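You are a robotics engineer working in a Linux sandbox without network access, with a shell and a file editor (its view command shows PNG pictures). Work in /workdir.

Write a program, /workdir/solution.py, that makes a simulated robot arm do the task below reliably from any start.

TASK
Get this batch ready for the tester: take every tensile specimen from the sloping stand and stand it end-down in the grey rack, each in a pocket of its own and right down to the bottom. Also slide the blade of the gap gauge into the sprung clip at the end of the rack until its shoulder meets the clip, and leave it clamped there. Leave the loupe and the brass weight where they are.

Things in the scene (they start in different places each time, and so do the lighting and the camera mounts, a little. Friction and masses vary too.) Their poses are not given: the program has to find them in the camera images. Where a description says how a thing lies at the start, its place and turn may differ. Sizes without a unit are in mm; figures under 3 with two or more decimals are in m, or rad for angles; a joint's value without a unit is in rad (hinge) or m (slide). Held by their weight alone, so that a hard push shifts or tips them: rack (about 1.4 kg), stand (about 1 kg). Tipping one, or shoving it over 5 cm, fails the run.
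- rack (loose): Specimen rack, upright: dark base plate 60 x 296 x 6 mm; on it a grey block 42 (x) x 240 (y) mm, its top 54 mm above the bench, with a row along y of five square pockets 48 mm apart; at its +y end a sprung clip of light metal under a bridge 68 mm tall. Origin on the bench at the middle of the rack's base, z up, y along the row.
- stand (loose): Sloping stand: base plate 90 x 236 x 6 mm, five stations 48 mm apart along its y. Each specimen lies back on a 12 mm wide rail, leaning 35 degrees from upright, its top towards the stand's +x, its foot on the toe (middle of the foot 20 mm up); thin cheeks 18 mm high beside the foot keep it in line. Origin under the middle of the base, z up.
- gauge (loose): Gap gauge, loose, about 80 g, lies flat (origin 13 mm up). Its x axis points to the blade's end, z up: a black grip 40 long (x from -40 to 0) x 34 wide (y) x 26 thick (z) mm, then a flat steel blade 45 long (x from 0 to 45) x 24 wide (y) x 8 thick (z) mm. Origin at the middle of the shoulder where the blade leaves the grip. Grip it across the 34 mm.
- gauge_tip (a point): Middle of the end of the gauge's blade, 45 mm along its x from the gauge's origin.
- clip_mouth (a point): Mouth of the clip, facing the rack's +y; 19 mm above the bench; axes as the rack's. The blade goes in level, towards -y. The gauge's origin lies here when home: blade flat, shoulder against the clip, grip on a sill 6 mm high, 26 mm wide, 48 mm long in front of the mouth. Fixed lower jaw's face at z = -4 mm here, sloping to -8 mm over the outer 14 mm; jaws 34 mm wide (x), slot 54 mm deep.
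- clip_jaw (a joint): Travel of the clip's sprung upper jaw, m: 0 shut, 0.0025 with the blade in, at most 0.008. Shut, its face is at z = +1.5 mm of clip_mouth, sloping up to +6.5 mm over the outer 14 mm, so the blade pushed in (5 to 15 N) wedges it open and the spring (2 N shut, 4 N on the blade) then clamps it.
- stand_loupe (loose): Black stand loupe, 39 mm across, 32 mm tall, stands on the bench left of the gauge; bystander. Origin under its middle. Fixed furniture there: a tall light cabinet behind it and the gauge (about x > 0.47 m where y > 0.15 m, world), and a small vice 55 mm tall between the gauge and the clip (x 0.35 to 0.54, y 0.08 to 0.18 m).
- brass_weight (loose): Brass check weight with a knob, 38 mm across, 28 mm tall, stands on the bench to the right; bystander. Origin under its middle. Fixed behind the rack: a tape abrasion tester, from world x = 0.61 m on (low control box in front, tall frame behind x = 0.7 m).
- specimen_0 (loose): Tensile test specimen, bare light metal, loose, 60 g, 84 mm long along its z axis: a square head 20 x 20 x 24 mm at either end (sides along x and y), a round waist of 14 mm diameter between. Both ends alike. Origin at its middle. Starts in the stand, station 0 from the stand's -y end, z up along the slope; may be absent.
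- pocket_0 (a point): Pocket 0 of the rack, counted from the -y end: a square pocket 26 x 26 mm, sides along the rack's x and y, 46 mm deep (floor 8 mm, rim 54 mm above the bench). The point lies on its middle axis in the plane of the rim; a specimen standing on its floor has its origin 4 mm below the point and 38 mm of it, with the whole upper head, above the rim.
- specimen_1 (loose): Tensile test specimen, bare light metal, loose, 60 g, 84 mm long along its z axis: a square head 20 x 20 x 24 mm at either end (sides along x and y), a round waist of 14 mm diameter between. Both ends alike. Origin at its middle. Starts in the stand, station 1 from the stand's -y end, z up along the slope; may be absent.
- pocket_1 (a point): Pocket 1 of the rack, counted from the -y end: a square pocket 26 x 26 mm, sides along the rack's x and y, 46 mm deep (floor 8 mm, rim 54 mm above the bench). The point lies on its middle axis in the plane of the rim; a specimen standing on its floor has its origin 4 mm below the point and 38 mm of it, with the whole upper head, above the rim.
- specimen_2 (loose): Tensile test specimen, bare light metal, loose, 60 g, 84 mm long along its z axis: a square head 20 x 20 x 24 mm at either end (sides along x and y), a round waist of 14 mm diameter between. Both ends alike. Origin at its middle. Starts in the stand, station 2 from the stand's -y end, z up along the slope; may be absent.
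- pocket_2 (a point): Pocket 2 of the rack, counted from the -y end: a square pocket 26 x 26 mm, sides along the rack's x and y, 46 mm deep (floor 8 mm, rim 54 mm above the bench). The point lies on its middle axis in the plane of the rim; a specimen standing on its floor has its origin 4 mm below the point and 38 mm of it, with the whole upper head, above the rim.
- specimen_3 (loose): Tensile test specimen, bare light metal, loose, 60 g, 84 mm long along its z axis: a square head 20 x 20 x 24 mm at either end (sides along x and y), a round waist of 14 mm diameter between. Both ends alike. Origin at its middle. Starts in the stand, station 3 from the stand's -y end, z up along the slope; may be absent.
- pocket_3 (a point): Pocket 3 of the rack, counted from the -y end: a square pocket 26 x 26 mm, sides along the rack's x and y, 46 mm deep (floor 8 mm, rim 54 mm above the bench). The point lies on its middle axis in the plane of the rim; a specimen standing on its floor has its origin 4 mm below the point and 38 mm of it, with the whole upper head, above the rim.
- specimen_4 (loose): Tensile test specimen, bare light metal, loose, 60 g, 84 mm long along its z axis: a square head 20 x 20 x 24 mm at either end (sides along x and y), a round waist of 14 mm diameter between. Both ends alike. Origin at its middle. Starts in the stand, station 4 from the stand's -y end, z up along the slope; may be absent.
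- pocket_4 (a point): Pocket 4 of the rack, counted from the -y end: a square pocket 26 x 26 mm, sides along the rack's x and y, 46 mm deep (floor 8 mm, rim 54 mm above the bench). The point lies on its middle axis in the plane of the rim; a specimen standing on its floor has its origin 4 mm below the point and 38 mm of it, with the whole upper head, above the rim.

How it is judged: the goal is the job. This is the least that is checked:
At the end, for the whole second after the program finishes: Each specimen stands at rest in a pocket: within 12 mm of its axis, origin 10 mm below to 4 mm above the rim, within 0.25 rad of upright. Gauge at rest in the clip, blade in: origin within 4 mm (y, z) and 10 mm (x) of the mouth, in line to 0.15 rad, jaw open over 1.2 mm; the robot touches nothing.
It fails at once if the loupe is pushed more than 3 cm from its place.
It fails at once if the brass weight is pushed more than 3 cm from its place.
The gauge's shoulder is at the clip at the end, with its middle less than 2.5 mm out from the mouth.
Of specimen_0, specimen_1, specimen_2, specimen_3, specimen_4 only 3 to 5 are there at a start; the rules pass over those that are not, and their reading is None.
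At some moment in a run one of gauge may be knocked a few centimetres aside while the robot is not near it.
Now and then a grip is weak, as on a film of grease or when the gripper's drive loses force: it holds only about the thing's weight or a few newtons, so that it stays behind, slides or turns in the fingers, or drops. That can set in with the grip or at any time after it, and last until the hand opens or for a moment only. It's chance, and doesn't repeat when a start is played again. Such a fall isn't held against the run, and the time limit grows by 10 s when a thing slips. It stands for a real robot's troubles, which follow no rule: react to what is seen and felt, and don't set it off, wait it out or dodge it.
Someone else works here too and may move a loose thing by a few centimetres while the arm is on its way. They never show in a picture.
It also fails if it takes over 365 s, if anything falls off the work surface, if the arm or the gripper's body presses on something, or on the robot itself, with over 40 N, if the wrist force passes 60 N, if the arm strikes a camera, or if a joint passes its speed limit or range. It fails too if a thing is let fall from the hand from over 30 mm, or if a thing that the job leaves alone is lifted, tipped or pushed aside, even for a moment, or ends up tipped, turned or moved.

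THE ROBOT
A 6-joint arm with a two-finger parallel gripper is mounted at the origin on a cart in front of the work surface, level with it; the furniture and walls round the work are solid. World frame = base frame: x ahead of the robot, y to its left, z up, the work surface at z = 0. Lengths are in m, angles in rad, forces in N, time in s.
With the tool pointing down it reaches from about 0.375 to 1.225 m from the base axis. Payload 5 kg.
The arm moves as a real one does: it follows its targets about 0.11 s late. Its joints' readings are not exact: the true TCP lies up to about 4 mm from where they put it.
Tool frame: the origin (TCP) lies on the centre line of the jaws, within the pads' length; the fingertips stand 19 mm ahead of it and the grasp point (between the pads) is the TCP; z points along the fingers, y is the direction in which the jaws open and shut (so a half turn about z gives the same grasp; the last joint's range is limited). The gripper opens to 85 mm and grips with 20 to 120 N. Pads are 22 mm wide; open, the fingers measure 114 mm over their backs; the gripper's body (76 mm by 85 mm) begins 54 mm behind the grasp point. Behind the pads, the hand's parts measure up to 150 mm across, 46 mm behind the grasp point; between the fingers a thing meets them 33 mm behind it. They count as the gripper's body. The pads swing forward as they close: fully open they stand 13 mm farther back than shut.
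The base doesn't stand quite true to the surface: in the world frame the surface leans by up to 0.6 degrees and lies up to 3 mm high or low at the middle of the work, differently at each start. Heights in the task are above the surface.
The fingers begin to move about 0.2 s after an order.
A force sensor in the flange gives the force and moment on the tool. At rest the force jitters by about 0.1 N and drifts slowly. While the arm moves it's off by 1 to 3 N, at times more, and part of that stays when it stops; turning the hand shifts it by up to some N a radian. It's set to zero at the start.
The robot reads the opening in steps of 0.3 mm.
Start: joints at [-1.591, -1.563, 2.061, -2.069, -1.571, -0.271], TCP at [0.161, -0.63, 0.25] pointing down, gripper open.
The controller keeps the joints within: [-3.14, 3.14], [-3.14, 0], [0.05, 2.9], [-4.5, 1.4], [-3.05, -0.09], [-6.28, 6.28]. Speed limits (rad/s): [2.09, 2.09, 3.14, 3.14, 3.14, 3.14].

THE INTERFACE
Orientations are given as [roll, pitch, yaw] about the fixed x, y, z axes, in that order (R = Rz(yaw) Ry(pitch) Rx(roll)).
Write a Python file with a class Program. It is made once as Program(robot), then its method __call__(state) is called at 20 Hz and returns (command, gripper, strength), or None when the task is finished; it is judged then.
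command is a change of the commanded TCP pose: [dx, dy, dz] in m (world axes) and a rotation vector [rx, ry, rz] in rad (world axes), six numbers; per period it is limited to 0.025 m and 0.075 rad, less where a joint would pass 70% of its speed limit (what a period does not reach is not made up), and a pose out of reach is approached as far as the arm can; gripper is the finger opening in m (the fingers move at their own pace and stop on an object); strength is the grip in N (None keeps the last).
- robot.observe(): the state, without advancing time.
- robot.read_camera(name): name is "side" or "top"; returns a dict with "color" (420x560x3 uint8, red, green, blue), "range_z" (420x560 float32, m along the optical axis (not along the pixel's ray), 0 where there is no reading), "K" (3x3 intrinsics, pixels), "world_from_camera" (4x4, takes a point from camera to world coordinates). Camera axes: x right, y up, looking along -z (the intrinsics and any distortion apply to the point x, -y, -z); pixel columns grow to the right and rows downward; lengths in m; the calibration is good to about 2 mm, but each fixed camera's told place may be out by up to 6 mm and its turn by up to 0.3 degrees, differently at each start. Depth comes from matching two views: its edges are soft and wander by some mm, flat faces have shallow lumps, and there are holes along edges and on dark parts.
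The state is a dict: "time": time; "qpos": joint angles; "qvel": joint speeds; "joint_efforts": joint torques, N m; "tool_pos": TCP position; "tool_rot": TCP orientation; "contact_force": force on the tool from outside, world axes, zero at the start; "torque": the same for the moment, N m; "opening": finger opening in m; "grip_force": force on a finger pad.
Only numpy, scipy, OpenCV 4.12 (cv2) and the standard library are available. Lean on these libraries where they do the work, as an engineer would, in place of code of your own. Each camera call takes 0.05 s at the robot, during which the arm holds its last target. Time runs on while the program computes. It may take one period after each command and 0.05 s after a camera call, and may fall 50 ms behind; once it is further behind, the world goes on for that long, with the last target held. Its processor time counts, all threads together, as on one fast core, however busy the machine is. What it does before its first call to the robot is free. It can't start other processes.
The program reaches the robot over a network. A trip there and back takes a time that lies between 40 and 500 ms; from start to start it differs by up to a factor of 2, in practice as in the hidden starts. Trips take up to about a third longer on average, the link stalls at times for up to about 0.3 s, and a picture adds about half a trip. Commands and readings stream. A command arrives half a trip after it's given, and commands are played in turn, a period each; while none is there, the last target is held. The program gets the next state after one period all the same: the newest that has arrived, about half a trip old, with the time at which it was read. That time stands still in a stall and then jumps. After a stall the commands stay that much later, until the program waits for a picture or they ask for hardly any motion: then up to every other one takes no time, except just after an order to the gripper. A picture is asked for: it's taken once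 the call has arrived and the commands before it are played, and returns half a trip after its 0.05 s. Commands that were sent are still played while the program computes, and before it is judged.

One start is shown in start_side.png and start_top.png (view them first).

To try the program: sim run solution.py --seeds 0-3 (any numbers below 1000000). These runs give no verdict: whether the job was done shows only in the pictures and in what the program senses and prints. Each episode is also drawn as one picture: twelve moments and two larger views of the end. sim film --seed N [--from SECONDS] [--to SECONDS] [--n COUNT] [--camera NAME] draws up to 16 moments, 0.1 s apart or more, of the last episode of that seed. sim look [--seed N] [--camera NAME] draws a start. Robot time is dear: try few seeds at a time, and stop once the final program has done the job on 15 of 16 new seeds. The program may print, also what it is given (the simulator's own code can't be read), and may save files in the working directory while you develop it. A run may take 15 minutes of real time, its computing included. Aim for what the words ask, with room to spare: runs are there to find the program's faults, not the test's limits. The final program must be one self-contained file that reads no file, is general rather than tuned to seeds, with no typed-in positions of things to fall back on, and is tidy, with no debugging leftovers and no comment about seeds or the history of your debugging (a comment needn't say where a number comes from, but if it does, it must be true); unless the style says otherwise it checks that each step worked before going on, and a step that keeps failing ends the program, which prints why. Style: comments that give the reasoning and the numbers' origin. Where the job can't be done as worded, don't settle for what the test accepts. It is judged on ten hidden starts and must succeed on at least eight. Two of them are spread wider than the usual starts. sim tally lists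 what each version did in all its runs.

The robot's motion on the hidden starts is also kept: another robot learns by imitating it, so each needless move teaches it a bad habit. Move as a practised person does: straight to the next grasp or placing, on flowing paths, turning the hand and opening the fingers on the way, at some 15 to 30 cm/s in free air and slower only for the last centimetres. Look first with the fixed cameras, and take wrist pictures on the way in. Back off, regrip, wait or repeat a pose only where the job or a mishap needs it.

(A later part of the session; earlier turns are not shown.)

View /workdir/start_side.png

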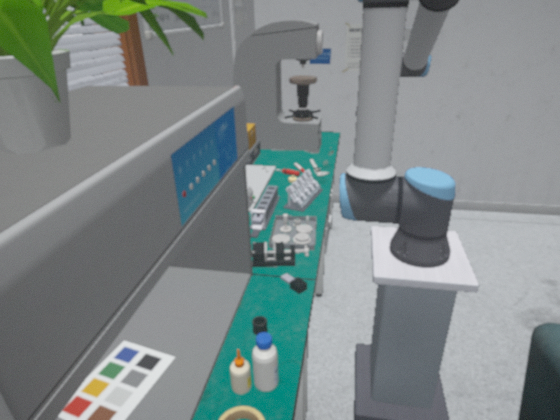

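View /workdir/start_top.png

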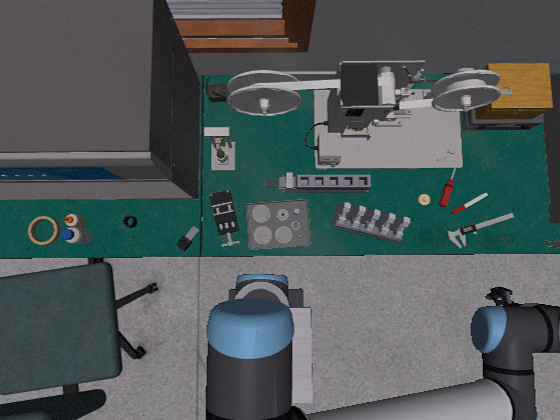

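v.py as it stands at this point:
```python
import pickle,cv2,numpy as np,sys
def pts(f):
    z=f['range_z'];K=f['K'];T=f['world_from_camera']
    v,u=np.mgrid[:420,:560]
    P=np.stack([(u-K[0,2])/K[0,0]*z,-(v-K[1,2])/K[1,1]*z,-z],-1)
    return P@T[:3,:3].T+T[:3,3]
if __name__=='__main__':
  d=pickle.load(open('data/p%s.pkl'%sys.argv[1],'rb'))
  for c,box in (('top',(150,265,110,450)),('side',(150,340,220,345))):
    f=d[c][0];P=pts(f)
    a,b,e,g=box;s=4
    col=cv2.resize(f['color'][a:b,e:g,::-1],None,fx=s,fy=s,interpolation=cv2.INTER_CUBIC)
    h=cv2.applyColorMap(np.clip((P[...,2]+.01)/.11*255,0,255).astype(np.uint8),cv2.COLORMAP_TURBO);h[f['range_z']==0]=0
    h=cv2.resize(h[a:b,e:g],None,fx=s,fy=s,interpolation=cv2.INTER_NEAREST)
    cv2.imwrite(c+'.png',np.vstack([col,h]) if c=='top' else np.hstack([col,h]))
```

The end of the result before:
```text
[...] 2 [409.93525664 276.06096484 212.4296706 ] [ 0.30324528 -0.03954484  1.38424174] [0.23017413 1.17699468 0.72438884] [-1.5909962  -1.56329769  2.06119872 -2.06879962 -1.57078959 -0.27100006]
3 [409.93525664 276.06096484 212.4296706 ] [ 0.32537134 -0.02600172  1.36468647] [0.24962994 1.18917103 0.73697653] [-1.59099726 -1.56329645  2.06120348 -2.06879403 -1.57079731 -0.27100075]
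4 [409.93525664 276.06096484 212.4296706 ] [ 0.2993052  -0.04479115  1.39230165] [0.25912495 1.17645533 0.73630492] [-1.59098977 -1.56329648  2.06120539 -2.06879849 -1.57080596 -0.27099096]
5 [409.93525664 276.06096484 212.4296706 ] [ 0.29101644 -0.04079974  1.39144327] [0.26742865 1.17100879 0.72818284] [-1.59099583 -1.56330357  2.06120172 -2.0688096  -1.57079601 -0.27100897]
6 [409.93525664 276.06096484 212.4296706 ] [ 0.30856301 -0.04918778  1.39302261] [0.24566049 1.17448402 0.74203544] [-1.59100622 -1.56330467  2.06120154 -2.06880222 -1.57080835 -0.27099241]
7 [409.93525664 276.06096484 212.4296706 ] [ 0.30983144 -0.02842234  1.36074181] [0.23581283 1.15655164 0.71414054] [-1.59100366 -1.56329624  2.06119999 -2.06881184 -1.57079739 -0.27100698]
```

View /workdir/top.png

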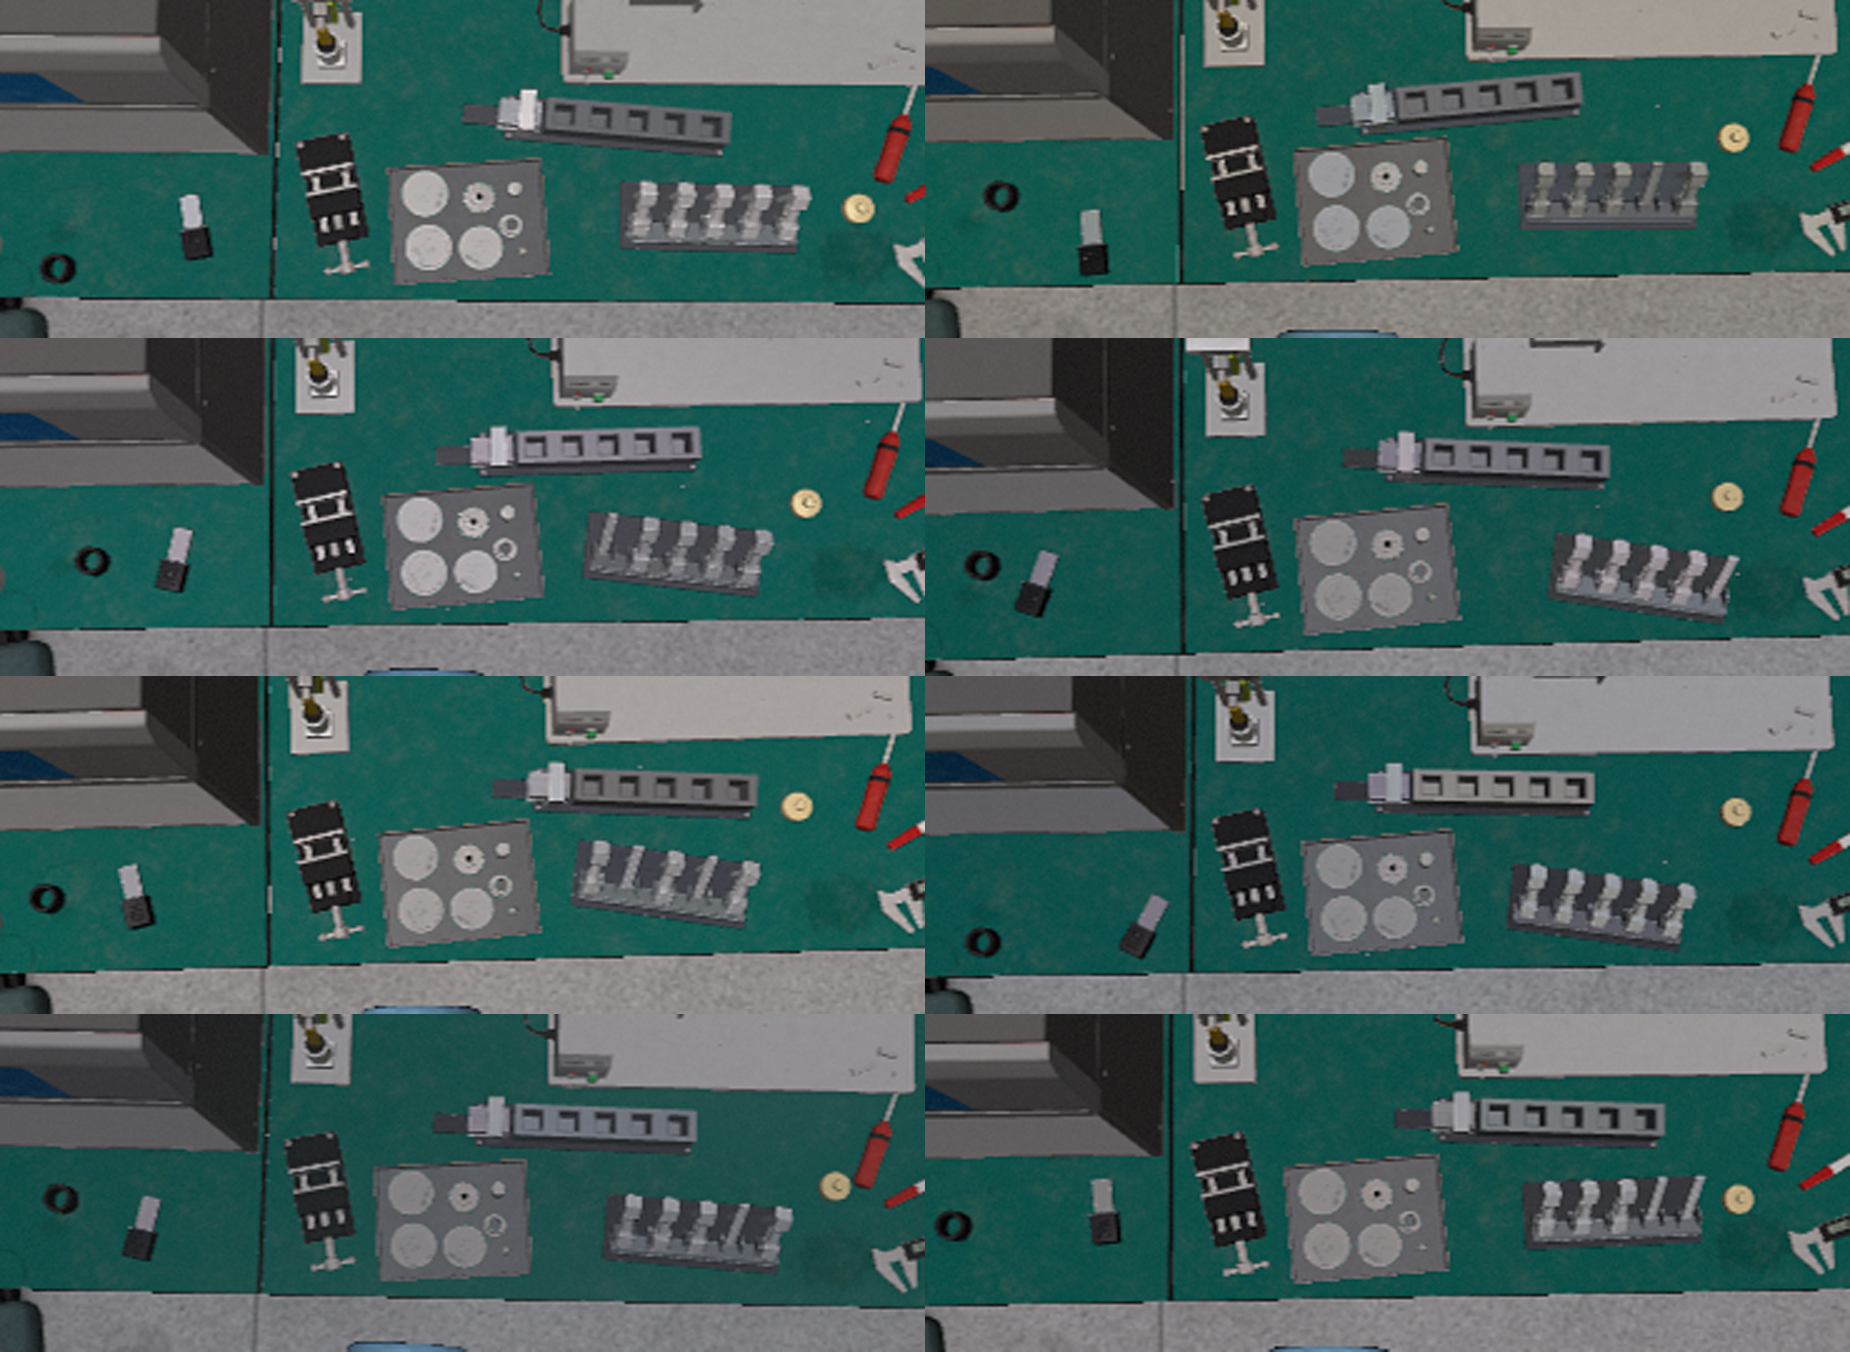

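```bash
cd /workdir; sim look --seed 0; sim look --seed 0 --camera top; ls -la pics . ; cat > v3.py <<'E'
from v import *
for n in range(8):
    d=pickle.load(open('data/p%d.pkl'%n,'rb'))
    for c in ('top','side'):
        f=d[c][0];P=pts(f);col=f['color'].astype(float)
        g=(col[...,1]-col[...,0]>35)&(f['range_z']>0)&(abs(P[...,2])<.03)&(P[...,0]>.3)&(P[...,0]<.7)&(abs(P[...,1])<.5)
        g=cv2.erode(g.astype(np.uint8),np.ones((5,5)))>0
        Q=P[g];A=np.c_[Q[:,0]-.45,Q[:,1],np.ones(len(Q))];k=np.linalg.lstsq(A,Q[:,2],rcond=None)[0]
        Z=np.array([x['range_z'] for x in d[c]]); C=np.array([x['color'] for x in d[c]]).astype(float)
        ok=g&(Z>0).all(0)
        print(n,c,len(Q),np.round(k*1000,1),'res',np.round(np.std(Q[:,2]-A@k)*1000,2),'temporal',np.round(np.sqrt(Z.var(0,ddof=1)[ok].mean())*1000,2),'col',np.sqrt(C.var(0,ddof=1)[ok].mean()).round(2),col[g].mean(0).round())
d=pickle.load(open('data/p0.pkl','rb'));f=d['top'][0];P=pts(f)
for lo,hi in((.03,.06),(.06,.1),(.1,.2),(.2,.3),(.3,.4),(.4,.5),(.5,.6),(.6,.8)):
  for c in ('top','side'):
    f=d[c][0];P=pts(f)
    m=(f['range_z']>0)&(P[...,2]>lo)&(P[...,2]<hi)&(P[...,0]>.44)&(P[...,0]<.9)&(P[...,1]>.17)&(P[...,1]<.45)
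    if m.sum()>5: print(c,lo,hi,m.sum(),np.percentile(P[m][:,0],[1,5]).round(3),np.percentile(P[m][:,1],[1,5]).round(3))
E
python3 v3.py
```

```text
picture: /workdir/pics/look_1.png
picture: /workdir/pics/look_2.png
.:
total 4416
drwxr-xr-x  4 agent agent    4096 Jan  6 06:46 .
drwxr-xr-x 23 root  root     4096 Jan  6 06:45 ..
drwxr-xr-x  2 agent agent    4096 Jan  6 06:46 data
drwxr-xr-x  2 agent agent    4096 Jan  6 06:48 pics
-rw-r--r--  1 agent agent     596 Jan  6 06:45 probe.py
-rw-r--r--  1 agent agent  675041 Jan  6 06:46 side.png
-rw-r--r--  1 agent agent  353254 Jan  1  1970 start_side.png
-rw-r--r--  1 agent agent  399694 Jan  1  1970 start_top.png
-rw-r--r--  1 agent agent 3057826 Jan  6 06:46 top.png
-rw-r--r--  1 agent agent     785 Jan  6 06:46 v.py
-rw-r--r--  1 agent agent     526 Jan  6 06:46 v2.py

pics:
total 748
drwxr-xr-x 2 agent agent   4096 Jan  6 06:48 .
drwxr-xr-x 4 agent agent   4096 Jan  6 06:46 ..
-rw-r--r-- 1 agent agent 358360 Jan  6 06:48 look_1.png
-rw-r--r-- 1 agent agent 395996 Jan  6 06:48 look_2.png
0 top 11484 [-2.   5.3  3.3] res 3.24 temporal 3.01 col 3.23 [24. 91. 83.]
0 side 4399 [-6.1  8.4 -5.4] res 1.99 temporal 2.84 col 3.64 [ 11. 121. 112.]
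1 top 11569 [-10.6   3.2  -1.7] res 3.12 temporal 2.97 col 3.4 [22. 87. 76.]
1 side 4487 [-11.2  -3.6  -0.2] res 2.02 temporal 2.97 col 3.6 [ 14. 130. 116.]
2 top 10947 [ 8.4 -0.4  1.3] res 3.22 temporal 3.07 col 3.26 [24. 91. 84.]
2 side 4426 [ 9.8 -2.9  5.5] res 1.93 temporal 2.66 col 3.69 [ 13. 128. 118.]
3 top 11696 [-5.9  0.2 -0.8] res 3.14 temporal 3.0 col 3.57 [19. 82. 75.]
3 side 4367 [-7.2 -1.9 -1.9] res 1.91 temporal 2.97 col 3.09 [ 36. 138. 128.]
4 top 10717 [3.9 9.7 1.1] res 3.19 temporal 3.06 col 3.22 [24. 92. 83.]
4 side 4459 [ 2.2 11.1 -5.8] res 1.79 temporal 2.59 col 3.72 [ 11. 123. 113.]
5 top 10466 [1.4 8.5 0.8] res 3.26 temporal 3.11 col 3.62 [19. 80. 75.]
5 side 4354 [ 1.4 11.  -1.6] res 1.98 temporal 2.77 col 3.2 [ 10. 136. 129.]
6 top 10392 [-6.1 -0.9  1.6] res 3.23 temporal 3.07 col 3.06 [28. 79. 74.]
6 side 4695 [-1.7  1.4  3.7] res 1.87 temporal 2.87 col 3.33 [  8. 120. 111.]
7 top 11645 [ 5.8  6.1 -1.3] res 3.11 temporal 2.97 col 3.59 [19. 80. 74.]
7 side 5072 [1.7 7.8 0.3] res 1.91 temporal 2.66 col 3.34 [ 16. 141. 132.]
top 0.03 0.06 311 [0.519 0.526] [0.171 0.175]
side 0.03 0.06 673 [0.512 0.519] [0.171 0.226]
top 0.06 0.1 276 [0.518 0.523] [0.206 0.207]
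side 0.06 0.1 777 [0.517 0.521] [0.218 0.227]
top 0.1 0.2 741 [0.517 0.526] [0.207 0.207]
side 0.1 0.2 1647 [0.516 0.52 ] [0.214 0.227]
top 0.2 0.3 945 [0.519 0.526] [0.205 0.206]
side 0.2 0.3 968 [0.514 0.517] [0.213 0.226]
top 0.3 0.4 1348 [0.507 0.51 ] [0.205 0.206]
side 0.3 0.4 459 [0.5   0.501] [0.211 0.224]
top 0.4 0.5 2693 [0.505 0.506] [0.204 0.206]
side 0.4 0.5 1343 [0.501 0.502] [0.214 0.235]
top 0.5 0.6 21653 [0.508 0.515] [0.206 0.208]
side 0.5 0.6 3919 [0.503 0.504] [0.207 0.237]
top 0.6 0.8 10 [0.723 0.724] [0.435 0.435]
side 0.6 0.8 59 [0.513 0.518] [0.18  0.198]
```

```bash
cd /workdir; cat > probe2.py <<'E'
import numpy as np, pickle, time, os
from scipy.spatial.transform import Rotation as Rot
def tool(yaw,tilt): return Rot.from_euler('z',yaw)*Rot.from_euler('y',tilt)*Rot.from_euler('x',np.pi)
class Program:
    def __init__(s, robot):
        s.r=robot; s.g=s.run(); s.log=[]; s.shots=[]; s.op=.085
    def __call__(s, st):
        s.st=st; s.log.append(st)
        return next(s.g,None)
    def move(s,p,R):
        p=np.array(p);d=p-s.p;w=(R*s.R.inv()).as_rotvec()
        n=int(max(np.linalg.norm(d)/.18,np.linalg.norm(w)/.6,.6)*20)
        t=np.linspace(0,1,n+1);u=np.diff(t**3*(10-15*t+6*t*t))
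        for k in u: yield np.r_[d*k,w*k],s.op,20
        s.p=p;s.R=R
    def run(s):
        s.p=s.st['tool_pos'].copy();s.R=Rot.from_euler('xyz',s.st['tool_rot'])
        for p,yaw,tilt,op in [(None,0,0,0),((.47,-.33,.13),0,.61,.036),((.46,-.25,.13),0,.3,.036),((.43,-.25,.13),0,0,.036),((.47,-.16,.13),0,.61,.036),((.55,-.22,.14),0,0,.02),((.55,-.1,.14),0,0,.02),((.55,-.15,.14),0,-.3,.02),((.38,.28,.14),0,0,.06),((.38,.28,.08),0,0,.06),((.38,.25,.14),0,0,.06),((.42,.1,.14),-1.57,0,.034),((.55,.07,.1),-1.57,0,.034)]:
            if p is not None:
                s.op=op
                yield from s.move(p,tool(yaw,tilt))
                for i in range(4): yield np.zeros(6),s.op,20
            a=s.r.read_camera('top');b=s.r.read_camera('side')
            s.shots.append(dict(top=a,side=b,state=s.r.observe(),p=s.p,R=s.R))
        pickle.dump((s.shots,s.log),open('/workdir/data/h%d.pkl'%len([x for x in os.listdir('/workdir/data') if x[0]=='h']),'wb'))
E
time sim run probe2.py --seeds 0; cat > v4.py <<'E'
from v import *
def proj(f,P):
    T=f['world_from_camera'];K=f['K'];Q=(np.asarray(P)-T[:3,3])@T[:3,:3]
    return np.stack([K[0,2]+K[0,0]*Q[...,0]/-Q[...,2],K[1,2]+K[1,1]*Q[...,1]/Q[...,2]],-1)
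if __name__=='__main__':
  S,L=pickle.load(open('data/h%s.pkl'%sys.argv[1],'rb'))
  for c in('top','side'):
    ims=[]
    for s in S[1:]:
        f=s[c];u,v=proj(f,s['state']['tool_pos'])
        im=cv2.resize(cv2.getRectSubPix(f['color'][...,::-1].copy(),(110,110),(round(u),round(v)-10)),None,fx=4,fy=4,interpolation=cv2.INTER_CUBIC)
        cv2.circle(im,(220,260),2,(0,0,255),-1);ims.append(im)
    cv2.imwrite(c+'.png',np.vstack([np.hstack(ims[i:i+4]) for i in range(0,12,4)]))
  for s in S: print(s['state']['time'],(s['state']['tool_pos']-s['p']).round(4),s['state']['qpos'].round(2),s['state']['contact_force'].round(2),s['state']['opening'])
E
python3 v4.py 0
```

View /workdir/top.png

View /workdir/side.png

```text
seed 0: ran (27.02 s, 0.08 s of it while the program computed)
  peaks (forces smoothed over 0.04 s; joint_speed as a share of its limit): {'wrist_N': 2.82, 'joint_speed': 0.36}
seed 0 drawn, picture: /workdir/pics/film_9_0.png
1 run
0.6167 [ 0. -0.  0.] [-1.59 -1.56  2.06 -2.07 -1.57 -0.27] [ 0.17 -0.19  0.28] 0.085408
3.9667 [ 0. -0.  0.] [-0.73 -1.33  2.04 -1.8  -1.96 -0.64] [-11.01  -6.19   5.64] 0.035904
5.4833 [ 0. -0.  0.] [-0.73 -1.53  2.25 -2.07 -1.77 -0.71] [-11.58  -6.15   2.62] 0.035904
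6.9833 [-0. -0.  0.] [-0.88 -1.69  2.44 -2.32 -1.57 -0.88] [-11.36  -5.71   0.11] 0.035904
8.8583 [ 0. -0.  0.] [-0.52 -1.43  2.14 -1.74 -1.86 -0.44] [-10.76  -6.53   5.57] 0.035904
10.7583 [0. 0. 0.] [-0.68 -1.53  2.27 -2.31 -1.57 -0.68] [-12.06  -6.02  -0.25] 0.020128
12.3083 [ 0. -0.  0.] [-0.5  -1.59  2.33 -2.31 -1.57 -0.5 ] [-11.63  -6.37  -0.05] 0.020128
13.8083 [ 0. -0.  0.] [-0.67 -1.64  2.47 -2.64 -1.39 -0.65] [-11.75  -5.52  -2.97] 0.020128
17.275 [ 0. -0.  0.] [ 0.26 -1.76  2.47 -2.28 -1.57  0.26] [-11.45  -5.8   -0.44] 0.060112
18.7583 [ 0. -0.  0.] [ 0.26 -1.64  2.53 -2.45 -1.57  0.26] [-11.91  -5.87   0.17] 0.060112
20.2667 [ 0. -0.  0.] [ 0.19 -1.8   2.5  -2.27 -1.57  0.19] [-11.61  -5.25  -0.33] 0.060112
23.7833 [ 0. -0.  0.] [-0.18 -1.85  2.53 -2.25 -1.57  1.39] [ 2.45 -0.44  0.3 ] 0.034
25.525 [ 0. -0.  0.] [-0.19 -1.53  2.37 -2.4  -1.57  1.38] [ 2.23 -0.5  -0.26] 0.034

real	0m26.695s
user	0m0.020s
sys	0m0.004s
```

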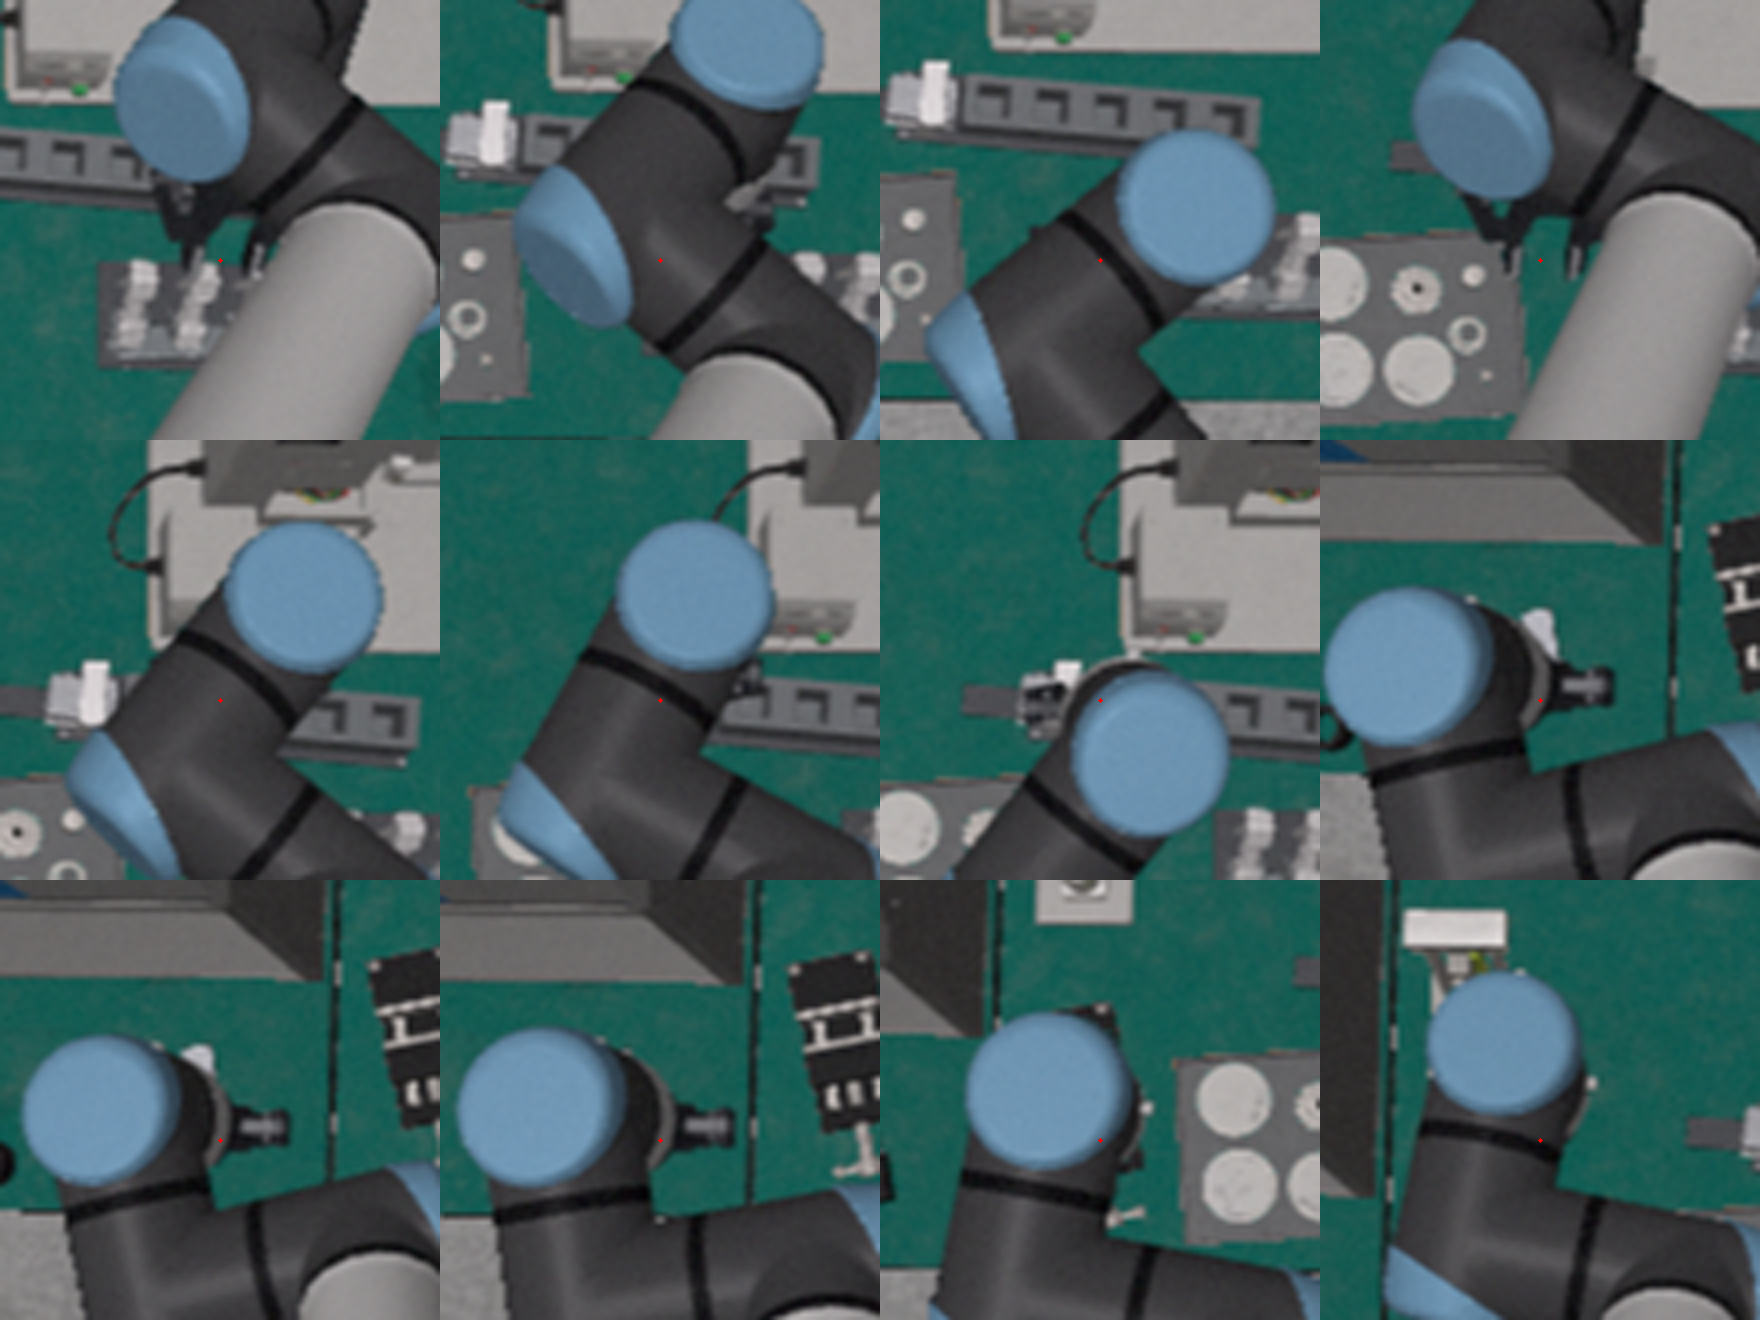

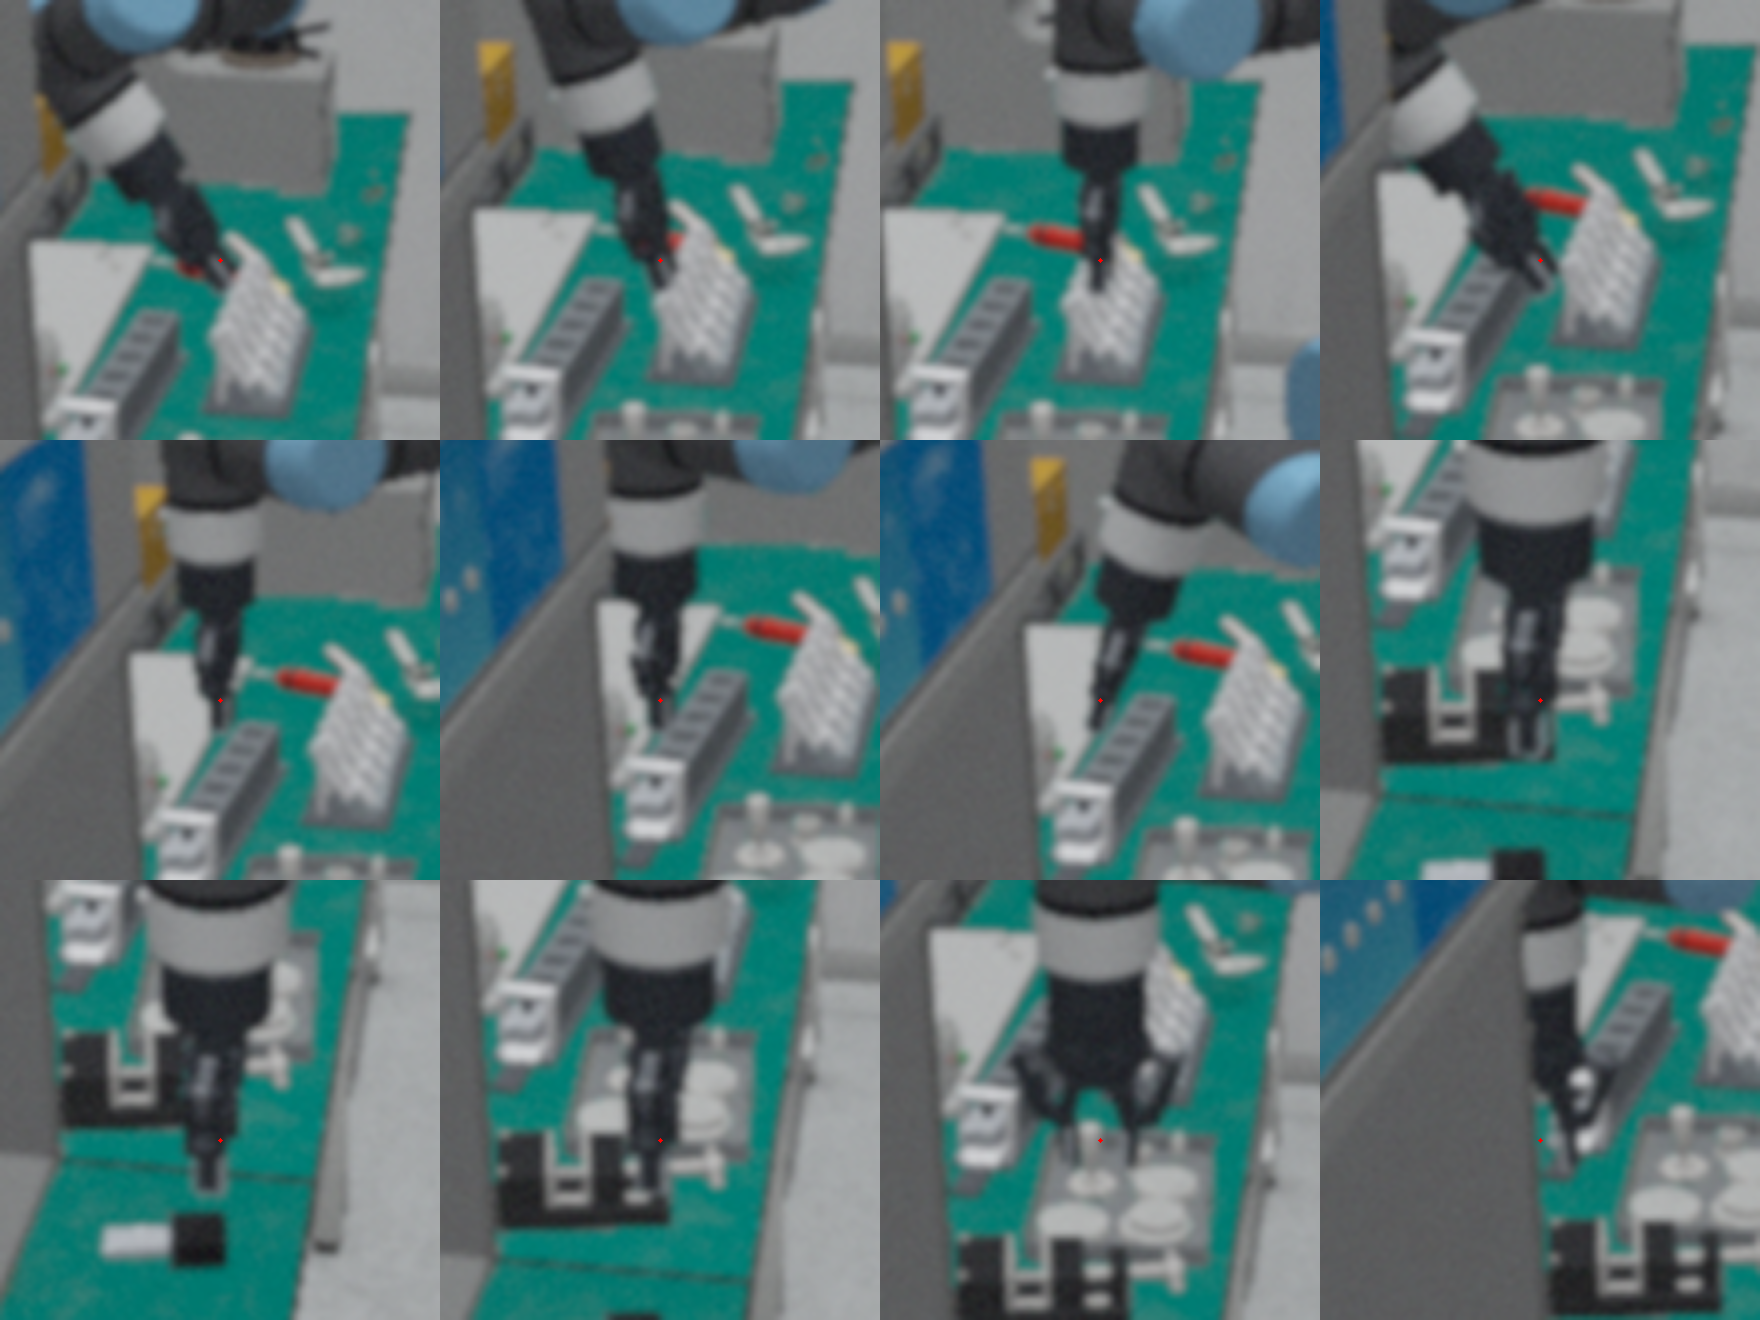

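```bash
cd /workdir; cat > k.py <<'E'
from v4 import *
from scipy.spatial.transform import Rotation as Rot
from scipy.optimize import least_squares
S,L=pickle.load(open('data/h0.pkl','rb'))
def fk(q,p):
    d1,a2,a3,d4,d5,d6=p;T=np.diag([-1.,-1,1,1])
    for t,d,a,al in zip(q,[d1,0,0,d4,d5,d6],[0,a2,a3,0,0,0],[np.pi/2,0,0,np.pi/2,-np.pi/2,0]):
        c,s,ca,sa=np.cos(t),np.sin(t),np.cos(al),np.sin(al)
        T=T@np.array([[c,-s*ca,s*sa,a*c],[s,c*ca,-c*sa,a*s],[0,sa,ca,d],[0,0,0,1]])
    return T
r=least_squares(lambda p:np.concatenate([fk(s['qpos'],p)[:3,3]-s['tool_pos'] for s in L[::5]]),[.18,-.61,-.57,.174,.12,.27])
print(r.x,np.abs(r.fun).max()); print(fk(L[0]['qpos'],r.x).round(3),Rot.from_euler('xyz',L[0]['tool_rot']).as_matrix().round(3))
np.set_printoptions(linewidth=200,suppress=True,precision=2)
g=S[0]['top']['color'].astype(float)[...,0]
g=np.mean([f['color'][...,0] for f in pickle.load(open('data/p1.pkl','rb'))['top']],0)
print(g[156:168,380:440:4].round())
e=g[156:168,370:450];e=(e-e[-1].mean())/(e[0].mean()-e[-1].mean());print(e.sum(0))
g=np.mean([f['color'][...,0] for f in pickle.load(open('data/p0.pkl','rb'))['side']],0)
e=g[300:380,295:330]; e=np.clip((e-15)/(e[:,-1:]-15),0,1);print(g[330,295:330].round())
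for s in L[20:80:3]: print(s['time'],s['tool_pos']*1000,s['contact_force'],s['torque'],s['opening'])
E
python3 k.py
```

```text
[ 0.181   -0.613   -0.571    0.174    0.12     0.27095] 6.2960192614980315e-12
[[-0.969 -0.248 -0.     0.161]
 [-0.248  0.969 -0.    -0.63 ]
 [ 0.    -0.    -1.     0.25 ]
 [ 0.     0.     0.     1.   ]] [[ 0.248 -0.969 -0.   ]
 [-0.969 -0.248 -0.   ]
 [ 0.     0.    -1.   ]]
[[164. 166. 162. 163. 164. 167. 164. 165. 164. 165. 162. 163. 162. 163. 161.]
 [165. 163. 163. 160. 164. 164. 164. 164. 164. 164. 163. 160. 160. 163. 162.]
 [164. 165. 162. 163. 164. 165. 164. 165. 163. 164. 162. 162. 164. 162. 163.]
 [165. 164. 162. 164. 165. 164. 166. 163. 164. 164. 164. 164. 162. 162. 162.]
 [166. 164. 165. 165. 164. 167. 167. 164. 166. 168. 165. 164. 162. 163. 166.]
 [166. 165. 167. 166. 168. 168. 166. 166. 167. 169. 166. 163. 165. 166. 169.]
 [141. 145. 144. 134. 118. 119. 116. 117.  89. 109. 108. 105. 114.  96.   7.]
 [102.  11.  10.  10.  14.   8.  19.   9.  12.  12.  14.   8.   5.  12.  13.]
 [ 14.  14.  20.  20.  13.  17.  15.  16.  20.  19.  15.  18.  24.  20.  20.]
 [ 24.  19.  19.  18.  12.  21.  20.  21.  29.  24.  15.  21.  22.  25.  30.]
 [ 20.  13.  16.  19.  14.  18.  16.  18.  22.  11.  16.  16.  16.  28.  29.]
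 [ 17.  20.  14.  14.  22.  21.  13.  23.  20.  13.  19.  14.  26.  22.  31.]]
[7.81 7.84 7.7  7.52 7.48 7.38 7.36 7.32 7.34 7.36 7.48 7.55 7.49 7.2  6.79 6.91 6.86 6.84 6.76 6.79 6.79 6.77 6.71 6.62 6.59 6.65 6.6  6.66 6.61 6.69 6.72 6.54 6.65 6.71 6.67 6.58 6.66 6.61 6.67
 6.48 6.56 6.49 6.6  6.42 6.3  6.42 6.6  6.72 6.65 6.57 6.51 6.42 6.49 6.5  6.43 6.44 6.5  6.64 6.61 6.62 6.58 6.53 6.6  6.78 6.65 6.29 6.12 5.92 5.96 5.95 5.89 5.85 5.85 5.96 5.95 5.96 5.82 5.67
 5.64 5.6 ]
[  1.   4.   6.  17.  38.  88. 132. 156. 160. 159. 160. 160. 161. 163. 165. 166. 166. 164. 162. 161. 161. 161. 160. 162. 164. 162. 162. 164. 164. 164. 160. 162. 163. 164. 165.]
1.6083 [ 203.4  -589.06  233.98] [-2.75  1.5   1.73] [-0.15  0.    0.01] 0.035904
1.7667 [ 230.67 -562.73  223.35] [-4.47  1.77 -0.01] [-0.2  -0.07  0.02] 0.035904
1.9083 [ 259.71 -534.67  212.05] [-4.28 -1.28  1.81] [-0.22 -0.16  0.04] 0.035904
2.0667 [ 295.51 -500.    198.05] [-5.86 -1.99  1.53] [-0.24 -0.28  0.05] 0.035904
2.2167 [ 330.66 -465.89  184.41] [-9.23 -2.84  3.34] [-0.25 -0.4   0.08] 0.035904
2.35 [ 361.2  -436.19  172.51] [-8.08 -2.15  2.84] [-0.25 -0.52  0.09] 0.035904
2.5167 [ 396.23 -402.07  158.84] [-10.16  -3.63   3.54] [-0.19 -0.64  0.11] 0.035904
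2.6583 [ 421.6  -377.29  148.91] [-9.32 -3.73  4.54] [-0.16 -0.71  0.13] 0.035904
2.8 [ 441.79 -357.54  141.  ] [-8.74 -4.68  3.5 ] [-0.14 -0.76  0.14] 0.035904
2.9667 [ 458.17 -341.51  134.59] [-9.75 -4.64  6.21] [-0.09 -0.81  0.14] 0.035904
3.1167 [ 466.29 -333.56  131.39] [-9.78 -5.74  4.98] [-0.09 -0.81  0.16] 0.035904
3.2667 [ 469.43 -330.51  130.18] [-10.3   -5.83   6.09] [-0.12 -0.77  0.18] 0.035904
4.1167 [ 470.   -330.01  130.  ] [-10.97  -6.38   5.79] [-0.13 -0.74  0.2 ] 0.035904
4.275 [ 470.   -329.76  129.99] [-10.43  -6.85   5.98] [-0.2  -0.78  0.25] 0.035904
4.4333 [ 468.87 -319.92  129.86] [-10.5   -7.74   4.79] [-0.35 -0.84  0.32] 0.035904
4.5833 [ 465.19 -290.61  129.9 ] [-10.4   -6.62   3.97] [-0.17 -0.49  0.17] 0.035904
4.7083 [ 461.69 -264.61  129.99] [-12.66  -6.13   4.31] [ 0.   -0.21  0.09] 0.035904
5.5667 [ 460.01 -250.01  130.01] [-11.77  -6.47   2.66] [-0.19 -0.18  0.14] 0.035904
5.725 [ 459.99 -250.02  130.  ] [-11.54  -6.38   2.84] [-0.18 -0.2   0.15] 0.035904
5.8833 [ 458.17 -250.11  129.98] [-9.81 -6.91  3.24] [-0.19 -0.34  0.14] 0.035904
```

View /workdir/pics/film_9_0.png

```bash
cd /workdir; sim look --seed 0 --camera x; sim film --seed 0 --camera x; cat > v5.py <<'E'
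from v4 import *
ims=[]
for n in (0,4,7,3):
    d=pickle.load(open('data/p%d.pkl'%n,'rb'));r=[]
    for c,P,sz,k in (('top',(.49,-.19,.03),(170,80),6),('side',(.49,-.19,.03),(80,80),6)):
        col=np.mean([g['color'] for g in d[c]],0).astype(np.uint8)[...,::-1].copy();u,v=proj(d[c][0],P)
        r.append(cv2.resize(cv2.getRectSubPix(col,sz,(round(u)+.5,round(v)+.5)),None,fx=k,fy=k,interpolation=cv2.INTER_CUBIC))
    ims.append(np.hstack(r))
cv2.imwrite('top.png',np.clip(np.vstack(ims[:3])*1.3,0,255))
E
python3 v5.py
```

View /workdir/top.png

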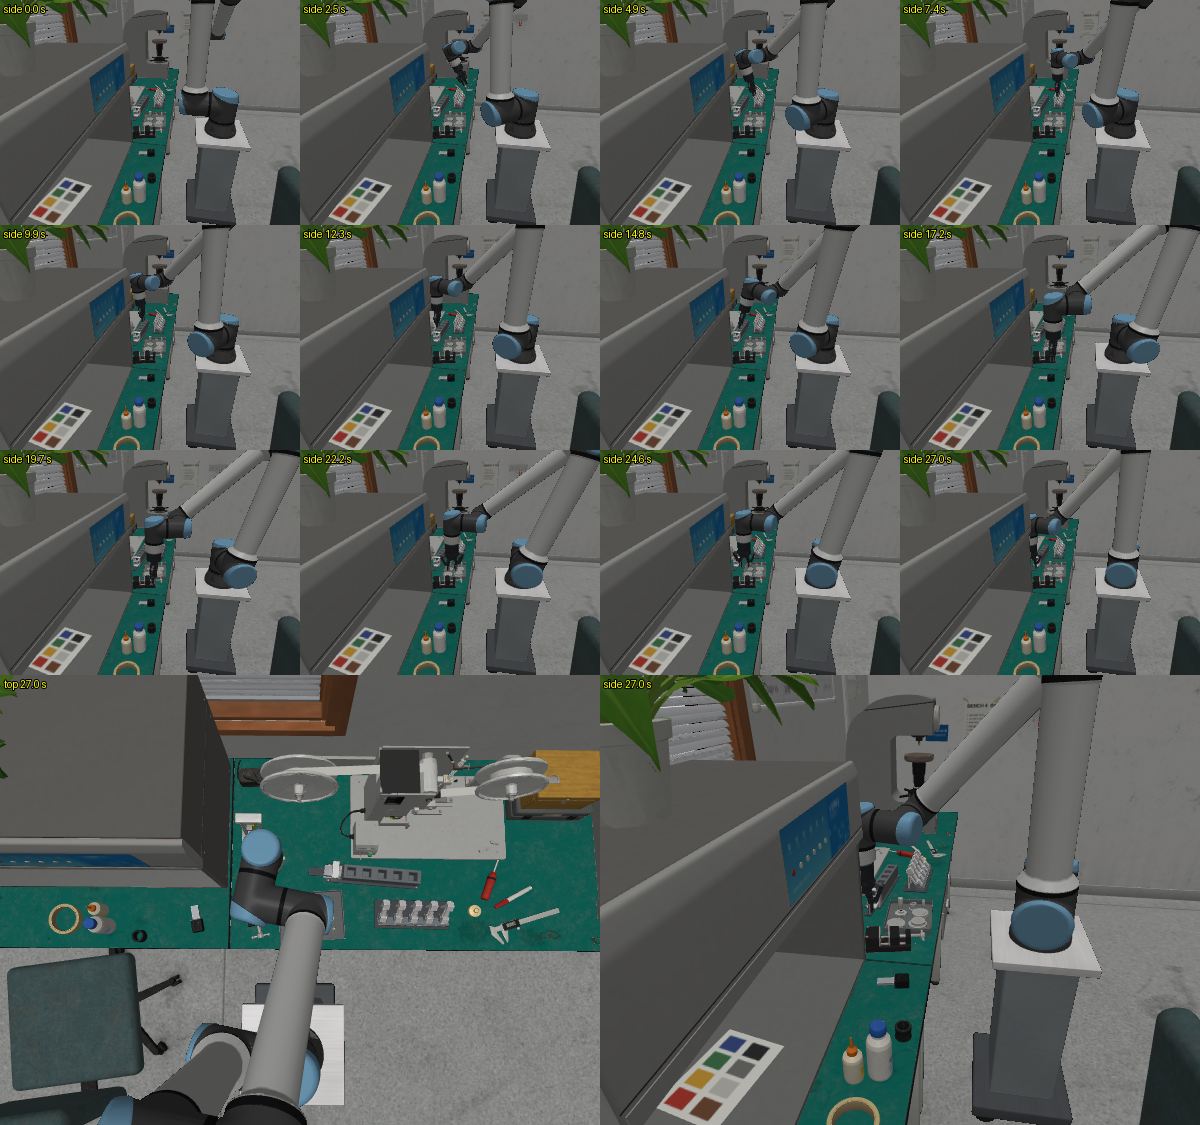

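```text
refused: cameras: side, top
refused: cameras: side, top
[ WARN:0@0.155] global loadsave.cpp:1063 imwrite_ Unsupported depth image for selected encoder is fallbacked to CV_8U.
```

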